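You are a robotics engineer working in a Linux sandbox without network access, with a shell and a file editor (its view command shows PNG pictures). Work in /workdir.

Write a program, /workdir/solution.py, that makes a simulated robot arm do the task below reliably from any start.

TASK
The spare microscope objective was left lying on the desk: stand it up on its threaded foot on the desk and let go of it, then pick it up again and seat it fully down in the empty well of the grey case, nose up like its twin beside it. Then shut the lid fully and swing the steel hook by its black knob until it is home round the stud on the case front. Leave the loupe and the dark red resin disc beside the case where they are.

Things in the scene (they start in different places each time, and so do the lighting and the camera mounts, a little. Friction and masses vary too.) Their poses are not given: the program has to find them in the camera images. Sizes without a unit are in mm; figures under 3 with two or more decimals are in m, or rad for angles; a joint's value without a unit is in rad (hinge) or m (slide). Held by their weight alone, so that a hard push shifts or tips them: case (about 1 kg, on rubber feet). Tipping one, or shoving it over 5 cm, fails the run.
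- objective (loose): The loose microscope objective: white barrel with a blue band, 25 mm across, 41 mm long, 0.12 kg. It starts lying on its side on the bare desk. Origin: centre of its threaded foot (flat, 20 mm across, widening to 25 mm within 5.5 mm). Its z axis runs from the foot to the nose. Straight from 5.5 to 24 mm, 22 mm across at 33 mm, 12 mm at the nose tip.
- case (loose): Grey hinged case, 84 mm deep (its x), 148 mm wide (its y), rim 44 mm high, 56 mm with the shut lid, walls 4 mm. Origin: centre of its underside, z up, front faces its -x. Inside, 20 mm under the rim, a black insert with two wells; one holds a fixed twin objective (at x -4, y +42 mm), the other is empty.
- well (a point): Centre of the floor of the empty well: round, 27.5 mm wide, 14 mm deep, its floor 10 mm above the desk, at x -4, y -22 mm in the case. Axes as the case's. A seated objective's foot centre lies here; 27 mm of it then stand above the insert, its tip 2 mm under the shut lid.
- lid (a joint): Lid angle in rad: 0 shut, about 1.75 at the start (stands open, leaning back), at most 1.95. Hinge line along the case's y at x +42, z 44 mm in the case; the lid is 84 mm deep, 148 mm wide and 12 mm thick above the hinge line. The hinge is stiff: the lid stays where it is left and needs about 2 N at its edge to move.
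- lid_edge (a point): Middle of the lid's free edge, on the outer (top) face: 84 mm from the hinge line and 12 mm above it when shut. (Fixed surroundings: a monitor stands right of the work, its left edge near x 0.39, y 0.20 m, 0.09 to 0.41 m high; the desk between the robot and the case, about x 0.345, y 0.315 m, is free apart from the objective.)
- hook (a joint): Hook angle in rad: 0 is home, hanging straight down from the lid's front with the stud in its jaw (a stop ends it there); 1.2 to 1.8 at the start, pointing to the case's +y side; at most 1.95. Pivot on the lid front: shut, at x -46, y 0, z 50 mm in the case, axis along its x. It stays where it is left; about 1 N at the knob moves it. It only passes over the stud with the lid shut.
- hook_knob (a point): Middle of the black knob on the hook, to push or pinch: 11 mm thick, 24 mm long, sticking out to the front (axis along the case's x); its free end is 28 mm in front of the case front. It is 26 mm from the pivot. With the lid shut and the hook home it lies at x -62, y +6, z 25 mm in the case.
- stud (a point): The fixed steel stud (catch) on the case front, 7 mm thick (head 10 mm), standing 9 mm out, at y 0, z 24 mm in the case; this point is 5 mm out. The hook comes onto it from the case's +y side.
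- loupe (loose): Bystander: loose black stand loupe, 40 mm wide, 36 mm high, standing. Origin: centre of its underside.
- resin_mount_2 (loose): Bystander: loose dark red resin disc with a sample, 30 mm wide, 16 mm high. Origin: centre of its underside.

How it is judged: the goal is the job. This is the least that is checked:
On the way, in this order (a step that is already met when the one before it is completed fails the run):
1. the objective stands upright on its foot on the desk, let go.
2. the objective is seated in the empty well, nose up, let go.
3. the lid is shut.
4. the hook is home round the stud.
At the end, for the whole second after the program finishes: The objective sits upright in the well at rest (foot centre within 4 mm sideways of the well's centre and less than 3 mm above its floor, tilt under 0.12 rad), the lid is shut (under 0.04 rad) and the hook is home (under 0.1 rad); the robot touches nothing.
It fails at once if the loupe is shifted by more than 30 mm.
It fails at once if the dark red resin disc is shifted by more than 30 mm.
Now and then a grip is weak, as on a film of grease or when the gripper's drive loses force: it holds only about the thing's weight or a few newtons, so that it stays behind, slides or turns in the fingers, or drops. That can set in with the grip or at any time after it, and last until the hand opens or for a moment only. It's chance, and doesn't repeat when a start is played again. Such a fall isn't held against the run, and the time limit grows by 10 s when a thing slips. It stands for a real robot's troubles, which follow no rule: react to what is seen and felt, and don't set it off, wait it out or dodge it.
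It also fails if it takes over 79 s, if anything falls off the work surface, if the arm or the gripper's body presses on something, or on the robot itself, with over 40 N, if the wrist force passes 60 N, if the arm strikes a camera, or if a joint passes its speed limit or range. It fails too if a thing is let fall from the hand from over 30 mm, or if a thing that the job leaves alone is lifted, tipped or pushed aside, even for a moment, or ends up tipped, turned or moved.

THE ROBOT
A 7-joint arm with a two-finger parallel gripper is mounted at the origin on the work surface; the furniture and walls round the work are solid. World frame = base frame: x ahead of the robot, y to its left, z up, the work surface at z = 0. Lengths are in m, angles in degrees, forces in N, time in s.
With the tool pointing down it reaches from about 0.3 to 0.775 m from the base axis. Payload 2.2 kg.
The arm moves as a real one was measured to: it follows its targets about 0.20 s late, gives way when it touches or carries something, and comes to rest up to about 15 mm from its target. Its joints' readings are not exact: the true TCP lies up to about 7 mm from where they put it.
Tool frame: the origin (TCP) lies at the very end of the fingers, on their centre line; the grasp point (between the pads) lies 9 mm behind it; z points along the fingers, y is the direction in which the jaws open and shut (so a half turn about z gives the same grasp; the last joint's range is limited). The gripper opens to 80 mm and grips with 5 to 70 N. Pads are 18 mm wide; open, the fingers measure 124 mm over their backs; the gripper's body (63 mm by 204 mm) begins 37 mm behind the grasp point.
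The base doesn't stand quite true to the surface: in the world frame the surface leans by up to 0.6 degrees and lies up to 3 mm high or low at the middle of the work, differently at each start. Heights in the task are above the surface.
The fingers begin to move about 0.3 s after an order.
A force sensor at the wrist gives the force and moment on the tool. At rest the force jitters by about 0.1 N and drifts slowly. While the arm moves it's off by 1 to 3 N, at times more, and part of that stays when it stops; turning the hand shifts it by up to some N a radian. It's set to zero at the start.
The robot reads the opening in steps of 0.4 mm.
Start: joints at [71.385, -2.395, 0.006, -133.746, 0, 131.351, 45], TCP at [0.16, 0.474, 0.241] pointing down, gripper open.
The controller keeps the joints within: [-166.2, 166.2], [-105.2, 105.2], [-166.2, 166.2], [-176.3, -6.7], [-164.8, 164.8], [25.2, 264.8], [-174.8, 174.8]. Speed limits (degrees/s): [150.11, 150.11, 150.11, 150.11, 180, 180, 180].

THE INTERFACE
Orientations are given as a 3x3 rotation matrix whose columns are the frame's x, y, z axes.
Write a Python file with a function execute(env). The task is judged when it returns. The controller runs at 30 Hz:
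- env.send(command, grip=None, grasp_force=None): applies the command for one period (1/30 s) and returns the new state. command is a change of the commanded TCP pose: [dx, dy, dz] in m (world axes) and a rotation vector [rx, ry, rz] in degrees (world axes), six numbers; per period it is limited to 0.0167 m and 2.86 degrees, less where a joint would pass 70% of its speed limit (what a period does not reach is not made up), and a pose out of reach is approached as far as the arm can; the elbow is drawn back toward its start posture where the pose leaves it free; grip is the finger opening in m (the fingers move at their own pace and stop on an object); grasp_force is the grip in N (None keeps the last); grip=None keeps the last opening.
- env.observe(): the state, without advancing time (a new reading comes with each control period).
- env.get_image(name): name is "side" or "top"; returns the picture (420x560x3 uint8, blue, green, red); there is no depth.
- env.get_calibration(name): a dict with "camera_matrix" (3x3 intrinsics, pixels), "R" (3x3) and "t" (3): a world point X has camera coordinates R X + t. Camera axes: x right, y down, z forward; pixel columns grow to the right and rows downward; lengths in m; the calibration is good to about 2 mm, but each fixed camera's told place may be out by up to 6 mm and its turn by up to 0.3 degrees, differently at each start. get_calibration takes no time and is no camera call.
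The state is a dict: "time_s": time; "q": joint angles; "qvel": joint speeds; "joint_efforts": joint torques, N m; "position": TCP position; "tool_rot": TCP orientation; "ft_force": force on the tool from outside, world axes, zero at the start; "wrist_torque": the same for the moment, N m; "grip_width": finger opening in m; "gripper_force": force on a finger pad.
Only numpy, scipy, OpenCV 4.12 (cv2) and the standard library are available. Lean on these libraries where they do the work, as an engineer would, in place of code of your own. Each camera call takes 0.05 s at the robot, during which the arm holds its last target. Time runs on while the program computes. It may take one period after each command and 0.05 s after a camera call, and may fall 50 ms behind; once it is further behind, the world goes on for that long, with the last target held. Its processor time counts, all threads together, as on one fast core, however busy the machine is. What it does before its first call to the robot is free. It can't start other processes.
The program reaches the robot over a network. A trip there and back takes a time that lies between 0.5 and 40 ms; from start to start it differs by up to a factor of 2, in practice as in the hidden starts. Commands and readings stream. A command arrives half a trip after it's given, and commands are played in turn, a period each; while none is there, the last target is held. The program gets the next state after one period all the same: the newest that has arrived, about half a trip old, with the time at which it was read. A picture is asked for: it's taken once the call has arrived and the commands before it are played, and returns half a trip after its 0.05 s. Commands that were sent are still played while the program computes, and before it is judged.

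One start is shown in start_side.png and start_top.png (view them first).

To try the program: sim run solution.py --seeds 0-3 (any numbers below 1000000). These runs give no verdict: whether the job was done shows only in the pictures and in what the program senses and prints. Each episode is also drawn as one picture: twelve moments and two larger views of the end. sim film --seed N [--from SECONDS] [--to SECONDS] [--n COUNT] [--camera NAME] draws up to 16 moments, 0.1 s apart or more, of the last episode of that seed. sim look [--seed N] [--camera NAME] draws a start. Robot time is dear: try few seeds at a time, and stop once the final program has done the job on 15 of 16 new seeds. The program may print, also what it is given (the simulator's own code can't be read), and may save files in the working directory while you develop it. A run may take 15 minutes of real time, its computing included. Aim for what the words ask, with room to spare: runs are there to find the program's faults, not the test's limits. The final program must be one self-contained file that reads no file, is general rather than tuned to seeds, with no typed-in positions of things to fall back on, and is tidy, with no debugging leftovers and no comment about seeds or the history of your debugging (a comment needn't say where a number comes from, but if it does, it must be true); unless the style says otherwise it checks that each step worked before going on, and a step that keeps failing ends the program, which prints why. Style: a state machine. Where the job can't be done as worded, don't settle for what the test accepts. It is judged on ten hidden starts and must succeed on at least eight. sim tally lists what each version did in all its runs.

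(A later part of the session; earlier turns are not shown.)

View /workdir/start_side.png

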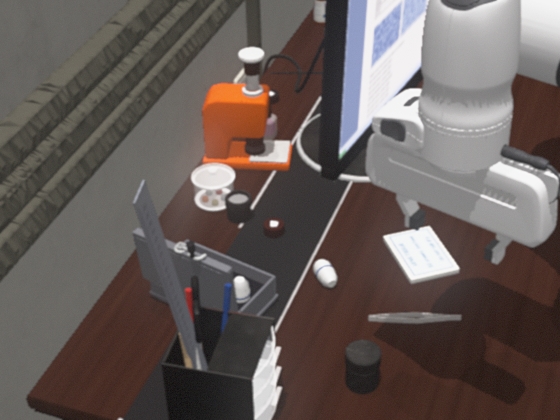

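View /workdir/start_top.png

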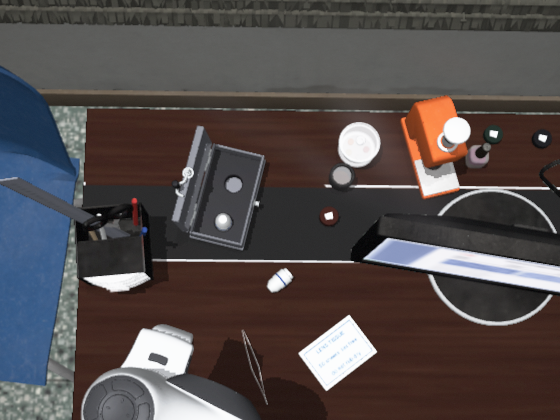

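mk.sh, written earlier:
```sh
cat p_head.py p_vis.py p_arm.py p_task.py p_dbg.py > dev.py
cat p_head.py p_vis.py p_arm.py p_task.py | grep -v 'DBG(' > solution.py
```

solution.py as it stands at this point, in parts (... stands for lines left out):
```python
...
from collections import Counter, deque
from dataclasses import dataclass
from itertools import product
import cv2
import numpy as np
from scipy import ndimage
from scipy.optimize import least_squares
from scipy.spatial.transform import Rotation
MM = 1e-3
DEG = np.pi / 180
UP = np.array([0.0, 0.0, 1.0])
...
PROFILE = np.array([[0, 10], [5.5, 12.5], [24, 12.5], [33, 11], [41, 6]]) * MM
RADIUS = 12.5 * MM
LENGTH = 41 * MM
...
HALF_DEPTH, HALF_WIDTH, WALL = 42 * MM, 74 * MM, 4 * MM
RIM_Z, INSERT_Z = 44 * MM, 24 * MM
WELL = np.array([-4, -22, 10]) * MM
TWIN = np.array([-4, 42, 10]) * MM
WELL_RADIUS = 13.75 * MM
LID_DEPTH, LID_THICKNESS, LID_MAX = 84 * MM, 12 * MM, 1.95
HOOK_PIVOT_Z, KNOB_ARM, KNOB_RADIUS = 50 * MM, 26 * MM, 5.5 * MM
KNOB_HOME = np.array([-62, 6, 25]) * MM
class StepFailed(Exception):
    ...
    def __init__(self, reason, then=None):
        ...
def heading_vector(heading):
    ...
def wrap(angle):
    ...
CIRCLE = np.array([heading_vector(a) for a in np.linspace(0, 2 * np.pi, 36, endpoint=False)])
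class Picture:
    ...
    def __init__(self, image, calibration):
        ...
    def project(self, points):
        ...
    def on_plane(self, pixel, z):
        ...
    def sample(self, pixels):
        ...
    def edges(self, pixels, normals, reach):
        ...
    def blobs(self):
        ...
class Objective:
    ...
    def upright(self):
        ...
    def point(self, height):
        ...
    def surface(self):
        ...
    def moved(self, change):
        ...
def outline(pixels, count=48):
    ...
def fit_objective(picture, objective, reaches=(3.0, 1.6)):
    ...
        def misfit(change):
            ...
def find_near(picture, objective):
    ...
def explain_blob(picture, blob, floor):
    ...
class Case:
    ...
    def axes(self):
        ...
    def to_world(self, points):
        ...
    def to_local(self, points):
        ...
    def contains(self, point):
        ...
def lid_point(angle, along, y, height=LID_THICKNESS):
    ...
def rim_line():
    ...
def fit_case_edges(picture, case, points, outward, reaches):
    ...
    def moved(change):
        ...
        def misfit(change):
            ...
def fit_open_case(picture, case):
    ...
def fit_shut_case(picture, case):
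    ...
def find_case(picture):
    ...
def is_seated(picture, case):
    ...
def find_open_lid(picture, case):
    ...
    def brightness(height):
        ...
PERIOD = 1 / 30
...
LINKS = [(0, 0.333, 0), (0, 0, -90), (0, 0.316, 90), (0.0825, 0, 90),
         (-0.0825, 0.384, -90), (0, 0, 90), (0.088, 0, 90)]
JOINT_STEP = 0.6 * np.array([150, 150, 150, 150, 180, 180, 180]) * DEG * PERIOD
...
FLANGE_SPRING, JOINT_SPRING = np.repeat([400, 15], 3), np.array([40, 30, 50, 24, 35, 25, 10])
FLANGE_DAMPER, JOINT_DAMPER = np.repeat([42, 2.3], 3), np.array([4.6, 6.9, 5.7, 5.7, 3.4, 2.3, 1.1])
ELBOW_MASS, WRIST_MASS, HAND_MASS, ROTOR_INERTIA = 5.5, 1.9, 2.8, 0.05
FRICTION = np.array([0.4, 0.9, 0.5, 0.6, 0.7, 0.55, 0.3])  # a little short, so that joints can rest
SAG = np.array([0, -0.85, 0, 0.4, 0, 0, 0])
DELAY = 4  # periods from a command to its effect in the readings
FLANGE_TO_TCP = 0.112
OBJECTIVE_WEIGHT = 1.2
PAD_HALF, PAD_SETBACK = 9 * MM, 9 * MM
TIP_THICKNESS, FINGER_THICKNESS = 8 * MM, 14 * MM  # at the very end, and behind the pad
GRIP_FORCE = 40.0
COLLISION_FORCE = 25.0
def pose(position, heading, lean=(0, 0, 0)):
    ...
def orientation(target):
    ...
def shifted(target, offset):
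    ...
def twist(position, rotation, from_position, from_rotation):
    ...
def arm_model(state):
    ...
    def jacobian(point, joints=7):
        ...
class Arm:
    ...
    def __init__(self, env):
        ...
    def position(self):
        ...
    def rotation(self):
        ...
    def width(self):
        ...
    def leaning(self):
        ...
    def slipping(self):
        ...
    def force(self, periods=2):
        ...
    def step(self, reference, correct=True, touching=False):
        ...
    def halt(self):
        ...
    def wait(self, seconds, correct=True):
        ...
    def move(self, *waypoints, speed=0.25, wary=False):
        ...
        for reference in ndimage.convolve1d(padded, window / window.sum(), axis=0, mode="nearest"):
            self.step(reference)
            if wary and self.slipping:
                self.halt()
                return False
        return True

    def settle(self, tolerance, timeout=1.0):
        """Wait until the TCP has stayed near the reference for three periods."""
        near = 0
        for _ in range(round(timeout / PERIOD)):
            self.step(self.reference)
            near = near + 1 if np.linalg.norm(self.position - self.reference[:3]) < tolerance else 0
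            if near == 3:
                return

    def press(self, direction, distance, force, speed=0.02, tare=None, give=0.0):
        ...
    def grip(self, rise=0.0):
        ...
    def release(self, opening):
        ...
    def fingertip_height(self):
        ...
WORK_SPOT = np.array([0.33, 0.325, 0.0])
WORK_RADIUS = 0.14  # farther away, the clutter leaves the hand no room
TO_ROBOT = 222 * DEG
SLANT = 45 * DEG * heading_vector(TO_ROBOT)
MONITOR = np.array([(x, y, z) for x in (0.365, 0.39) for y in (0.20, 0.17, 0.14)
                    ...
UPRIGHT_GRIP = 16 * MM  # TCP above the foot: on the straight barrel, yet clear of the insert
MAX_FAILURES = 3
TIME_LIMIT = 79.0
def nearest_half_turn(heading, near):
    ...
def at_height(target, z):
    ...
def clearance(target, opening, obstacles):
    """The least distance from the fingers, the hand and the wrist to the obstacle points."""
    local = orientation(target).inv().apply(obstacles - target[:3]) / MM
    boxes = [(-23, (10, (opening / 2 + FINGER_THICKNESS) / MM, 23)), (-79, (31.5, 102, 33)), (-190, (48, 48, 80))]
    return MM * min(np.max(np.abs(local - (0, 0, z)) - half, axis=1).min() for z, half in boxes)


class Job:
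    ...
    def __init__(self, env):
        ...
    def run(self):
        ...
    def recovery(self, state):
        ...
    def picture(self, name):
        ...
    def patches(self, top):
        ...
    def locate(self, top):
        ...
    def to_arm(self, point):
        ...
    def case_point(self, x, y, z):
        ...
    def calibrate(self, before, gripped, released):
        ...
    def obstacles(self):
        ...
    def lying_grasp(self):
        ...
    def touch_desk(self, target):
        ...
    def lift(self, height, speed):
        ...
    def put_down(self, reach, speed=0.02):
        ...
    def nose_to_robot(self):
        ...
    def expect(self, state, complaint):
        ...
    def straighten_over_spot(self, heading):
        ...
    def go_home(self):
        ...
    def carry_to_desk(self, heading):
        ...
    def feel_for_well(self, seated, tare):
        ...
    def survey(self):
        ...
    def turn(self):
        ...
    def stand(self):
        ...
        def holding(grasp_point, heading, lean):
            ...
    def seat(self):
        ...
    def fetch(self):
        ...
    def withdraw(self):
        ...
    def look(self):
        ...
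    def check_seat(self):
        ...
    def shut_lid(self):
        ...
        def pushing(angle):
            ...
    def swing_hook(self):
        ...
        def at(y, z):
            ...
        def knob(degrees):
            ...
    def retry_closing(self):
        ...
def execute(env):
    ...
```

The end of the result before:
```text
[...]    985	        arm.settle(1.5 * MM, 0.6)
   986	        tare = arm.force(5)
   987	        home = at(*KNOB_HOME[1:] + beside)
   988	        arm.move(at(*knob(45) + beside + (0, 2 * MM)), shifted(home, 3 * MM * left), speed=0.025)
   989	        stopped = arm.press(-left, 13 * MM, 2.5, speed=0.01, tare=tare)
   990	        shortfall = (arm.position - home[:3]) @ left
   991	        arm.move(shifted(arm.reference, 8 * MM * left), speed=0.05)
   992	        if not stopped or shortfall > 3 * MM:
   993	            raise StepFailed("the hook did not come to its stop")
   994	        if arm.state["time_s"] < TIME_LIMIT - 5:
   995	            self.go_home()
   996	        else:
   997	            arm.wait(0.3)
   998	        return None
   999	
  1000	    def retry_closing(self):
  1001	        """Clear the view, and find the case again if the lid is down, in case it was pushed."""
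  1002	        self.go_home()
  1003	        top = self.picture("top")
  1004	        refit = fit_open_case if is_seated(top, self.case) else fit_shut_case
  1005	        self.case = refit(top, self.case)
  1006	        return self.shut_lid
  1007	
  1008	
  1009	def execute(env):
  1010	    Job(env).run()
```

```bash
cd /workdir && python3 - <<'E'
import re
s=open('p_task.py').read()
a="    boxes = [(-23, (10, (opening / 2 + FINGER_THICKNESS) / MM, 23)), (-79, (31.5, 102, 33)), (-190, (48, 48, 80))]\n"
assert a in s
s=s.replace(a,"""    fingers = (opening / 2 + FINGER_THICKNESS) / MM
    boxes = [(-23, (10, fingers, 23)), (-79, (31.5, 102, 33)), (-190, (48, 48, 80))]  # centre z, half sizes
""")
open('p_task.py','w').write(s)
s=open('p_arm.py').read()
s=s.replace("def settle(self, tolerance, timeout=1.0)","def settle(self, tolerance, timeout)")
open('p_arm.py','w').write(s)
E
grep -n "settle(" p_task.py p_arm.py; sh mk.sh; awk 'length>110' solution.py; grep -n "_G\|DBG\|seed" solution.py; python3 -m pyflakes solution.py; cat mk.sh; cat p_dbg.py | head -60; sim run solution.py --seeds 100-103
```

```text
p_task.py:167:        arm.settle(2 * MM, 0.6)
p_task.py:190:        arm.settle(2 * MM, 0.5)
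p_task.py:254:                arm.settle(1 * MM, 0.5)
p_task.py:336:        arm.settle(0.8 * MM, 0.7)
p_task.py:353:        arm.settle(1.5 * MM, 0.5)
p_task.py:371:        arm.settle(1.5 * MM, 0.5)
p_task.py:449:        arm.settle(1.5 * MM, 0.6)
p_task.py:453:        arm.settle(1.5 * MM, 0.6)
p_arm.py:178:    def settle(self, tolerance, timeout):
553:UPRIGHT_GRIP = 16 * MM  # TCP above the foot: on the straight barrel, yet clear of the insert
866:        target = pose(self.to_arm(objective.point(UPRIGHT_GRIP)), case.yaw)
cat p_head.py p_vis.py p_arm.py p_task.py p_dbg.py > dev.py
cat p_head.py p_vis.py p_arm.py p_task.py | grep -v 'DBG(' > solution.py

import pickle as _pk, hashlib as _h, traceback as _tb
np.set_printoptions(suppress=True, linewidth=250, precision=2)
_G={}
def DBG(*a):
    def f(x):
        if isinstance(x,Objective): return f'Obj({x.foot*1e3} h={None if x.upright else round(x.heading/DEG%360,1)} m={x.match:.2f})'
        if isinstance(x,Case): return f'Case({x.origin*1e3} {x.yaw/DEG:.1f})'
        return round(float(x),2) if isinstance(x,float) else x
    print('%.1f'%_G['j'].arm.state['time_s'],*map(f,a))
class _Env:
    def __init__(s,e): s.e=e; s.L=[]; s.I=[]
    def __getattr__(s,k): return getattr(s.e,k)
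    def send(s,c,grip=None,grasp_force=None):
        if 'DROP' in globals():
            a=_G['j'].arm
            if not _G.get('t0') and a.carrying and DROP(a,_G['j']): _G['t0']=len(s.L); print('INJECT',a.position)
            if _G.get('t0') and len(s.L)<_G['t0']+5: grip=0.032
        r=s.e.send(c,grip=grip,grasp_force=grasp_force); a=_G['j'].arm
        s.L.append(dict(r,ref=a.reference,exp=a.in_transit[0],bias=a.bias.copy(),lead=a.lead,cmd=a.commanded[0])); return r
    def get_image(s,n):
        i=s.e.get_image(n); s.I.append((n,len(s.L),i)); return i
def execute(env):
    e=_Env(env); j=_G['j']=Job(e)
    cal={k:env.get_calibration(k) for k in('top','side')}
    h=_h.md5(np.asarray(cal['top']['t']).tobytes()).hexdigest()[:6]
    try: j.run(); e.get_image('top')
    except Exception: print(_tb.format_exc())
    finally: print(h); _pk.dump((e.L,e.I,cal,None if j.case is None else (j.case.origin,j.case.yaw)),open(f'd/run_{h}.pkl','wb'))
seed 100: ran (51.57 s, 0.12 s of it while the program computed)
  peaks (forces smoothed over 0.04 s; joint_speed as a share of its limit): {'wrist_N': 9.85, 'joint_speed': 0.61}
  printed:
    The objective is seated, the lid is shut and the hook is home.
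seed 101: ran (51.43 s, 0.28 s of it while the program computed)
  peaks (forces smoothed over 0.04 s; joint_speed as a share of its limit): {'wrist_N': 10.5, 'joint_speed': 0.53}
  printed:
    The objective is seated, the lid is shut and the hook is home.
seed 102: ran (51.12 s, 0.19 s of it while the program computed)
  peaks (forces smoothed over 0.04 s; joint_speed as a share of its limit): {'wrist_N': 10.81, 'joint_speed': 0.54}
  printed:
    The objective is seated, the lid is shut and the hook is home.
seed 103: ran (52.82 s, 0.14 s of it while the program computed)
  peaks (forces smoothed over 0.04 s; joint_speed as a share of its limit): {'wrist_N': 9.84, 'joint_speed': 0.58}
  printed:
    The grip is weak: gripping again.
    The objective is seated, the lid is shut and the hook is home.
seed 100 drawn, picture: /workdir/pics/film_41_100.png
seed 101 drawn, picture: /workdir/pics/film_41_101.png
seed 102 drawn, picture: /workdir/pics/film_41_102.png
seed 103 drawn, picture: /workdir/pics/film_41_103.png
4 run
```

View /workdir/pics/film_41_100.png

View /workdir/pics/film_41_103.png

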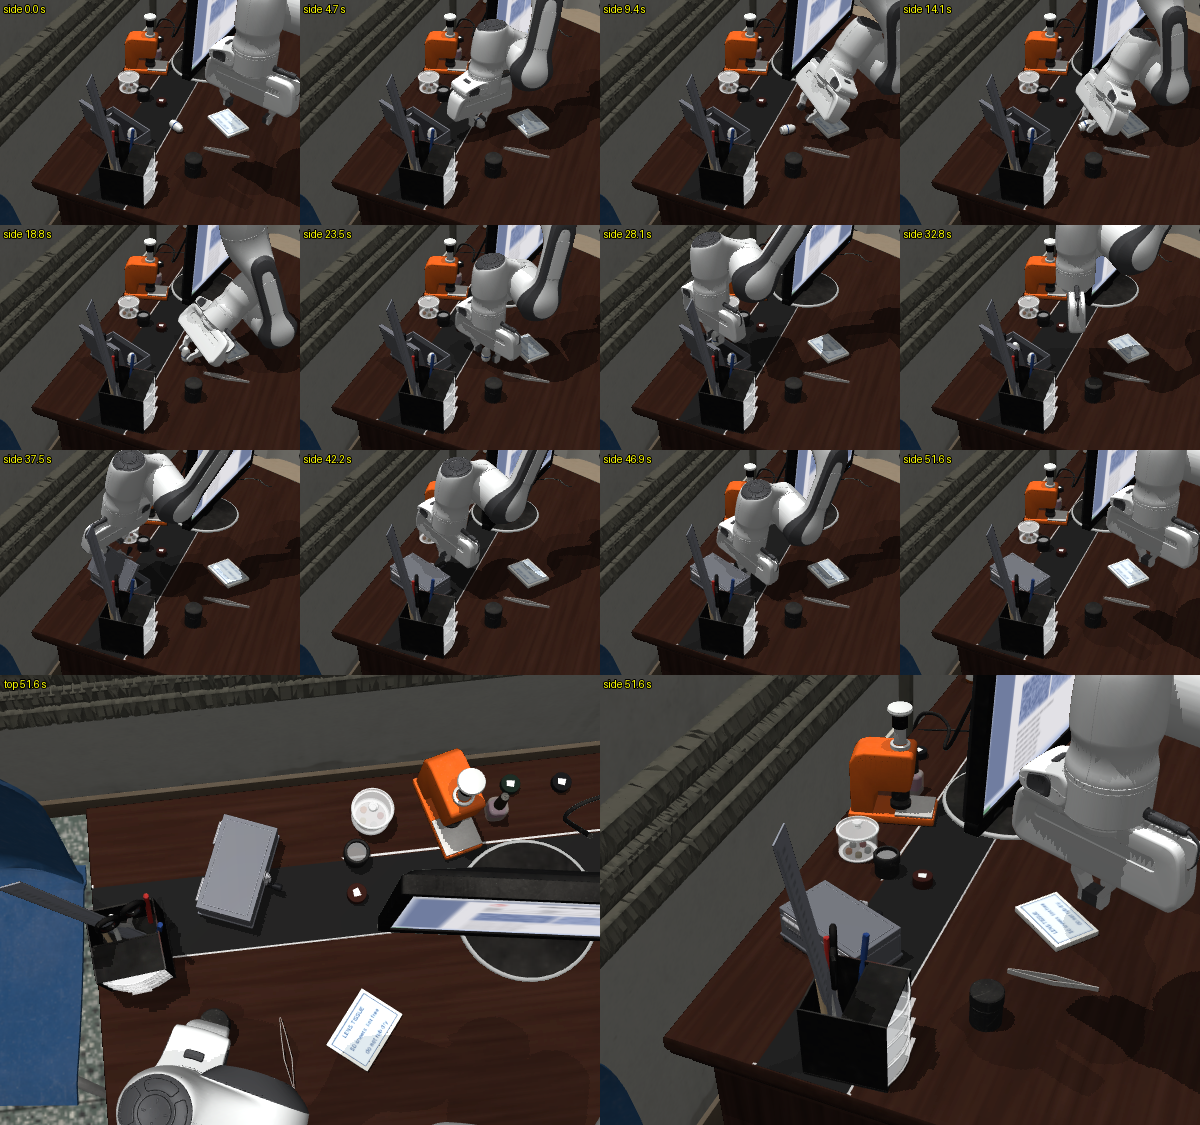

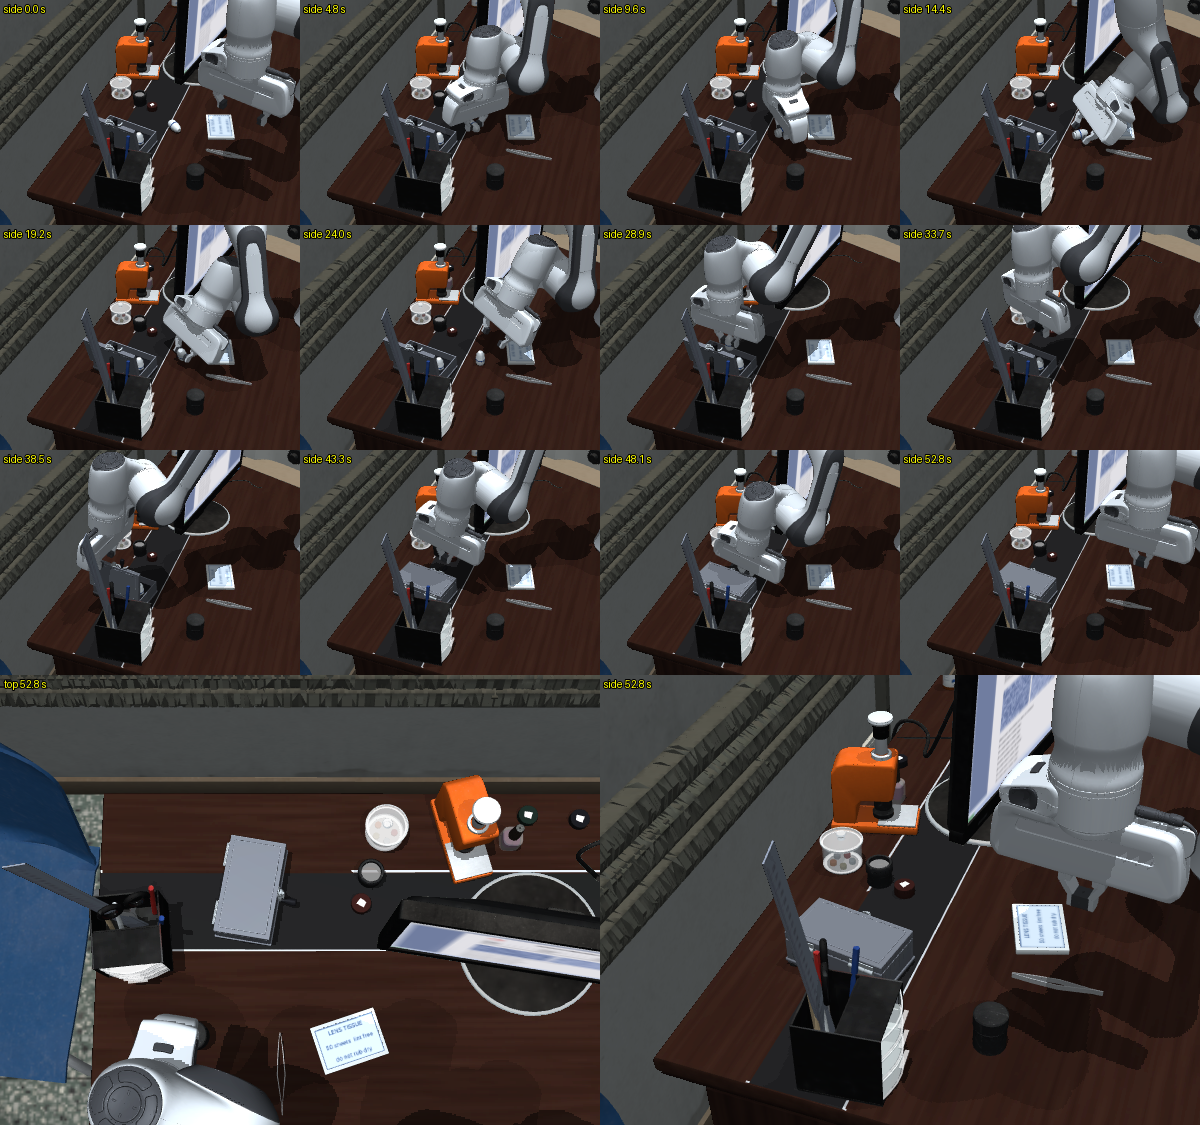

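```bash
cd /workdir && sim run solution.py --seeds 104-107; sim film --seed 100 --from 31 --to 35 --n 4 --camera top; cat fin.py
```

```text
seed 104: ran (50.97 s, 0.15 s of it while the program computed)
  peaks (forces smoothed over 0.04 s; joint_speed as a share of its limit): {'wrist_N': 10.76, 'joint_speed': 0.53}
  printed:
    The objective is seated, the lid is shut and the hook is home.
seed 105: ran (51.33 s, 0.18 s of it while the program computed)
  peaks (forces smoothed over 0.04 s; joint_speed as a share of its limit): {'wrist_N': 12.17, 'joint_speed': 0.57}
  printed:
    The objective is seated, the lid is shut and the hook is home.
seed 106: ran (51.41 s, 0.22 s of it while the program computed)
  peaks (forces smoothed over 0.04 s; joint_speed as a share of its limit): {'wrist_N': 10.66, 'joint_speed': 0.53}
  printed:
    The objective is seated, the lid is shut and the hook is home.
seed 107: ran (52.98 s, 0.12 s of it while the program computed)
  peaks (forces smoothed over 0.04 s; joint_speed as a share of its limit): {'wrist_N': 10.38, 'joint_speed': 0.65}
  printed:
    The grip is weak: gripping again.
    The objective is seated, the lid is shut and the hook is home.
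seed 104 drawn, picture: /workdir/pics/film_45_104.png
seed 105 drawn, picture: /workdir/pics/film_45_105.png
seed 106 drawn, picture: /workdir/pics/film_45_106.png
seed 107 drawn, picture: /workdir/pics/film_45_107.png
4 run
picture: /workdir/pics/part_5_100.png
exec(open('p_head.py').read()+open('p_vis.py').read())
import pickle,sys
T=[]
for h in sys.argv[1:]:
    L,I,cal,(o,y)=pickle.load(open(f'd/run_{h}.pkl','rb')); case=Case(o,y); tops=[i for n,k,i in I if n=='top']
    P=Picture(tops[-2],cal['top']); c=P.project(case.to_world([-.01,0,.04])).astype(int)-(62,70)
    a=cv2.resize(tops[-2][c[1]:c[1]+140,c[0]:c[0]+124],(480,540),interpolation=cv2.INTER_CUBIC)
    P=Picture(tops[-1],cal['top']); case=fit_shut_case(P,case)
    b=cv2.resize(tops[-1][c[1]:c[1]+140,c[0]:c[0]+124],(240,280),interpolation=cv2.INTER_CUBIC)
    X,Y=np.meshgrid(np.arange(-34,-82,-.2),np.arange(-20,36,.2)); z=P.sample(P.project(case.to_world(np.stack([X,Y,X*0+25],-1)*MM)))
    z=cv2.cvtColor(np.clip((z-np.median(z[:,130:]))*5+150,0,255).astype('u1'),8)
    for yy in (.5,11.5): cv2.line(z,(110,int((yy+20)*5)),(220,int((yy+20)*5)),(0,0,255))
    cv2.putText(a,h,(5,15),0,.5,(0,255,0)); T.append(np.vstack([a,np.hstack([b,z])]))
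while len(T)%4: T.append(T[0]*0)
cv2.imwrite('d/z.png',np.vstack([np.hstack(T[i:i+4]) for i in range(0,len(T),4)]))
```

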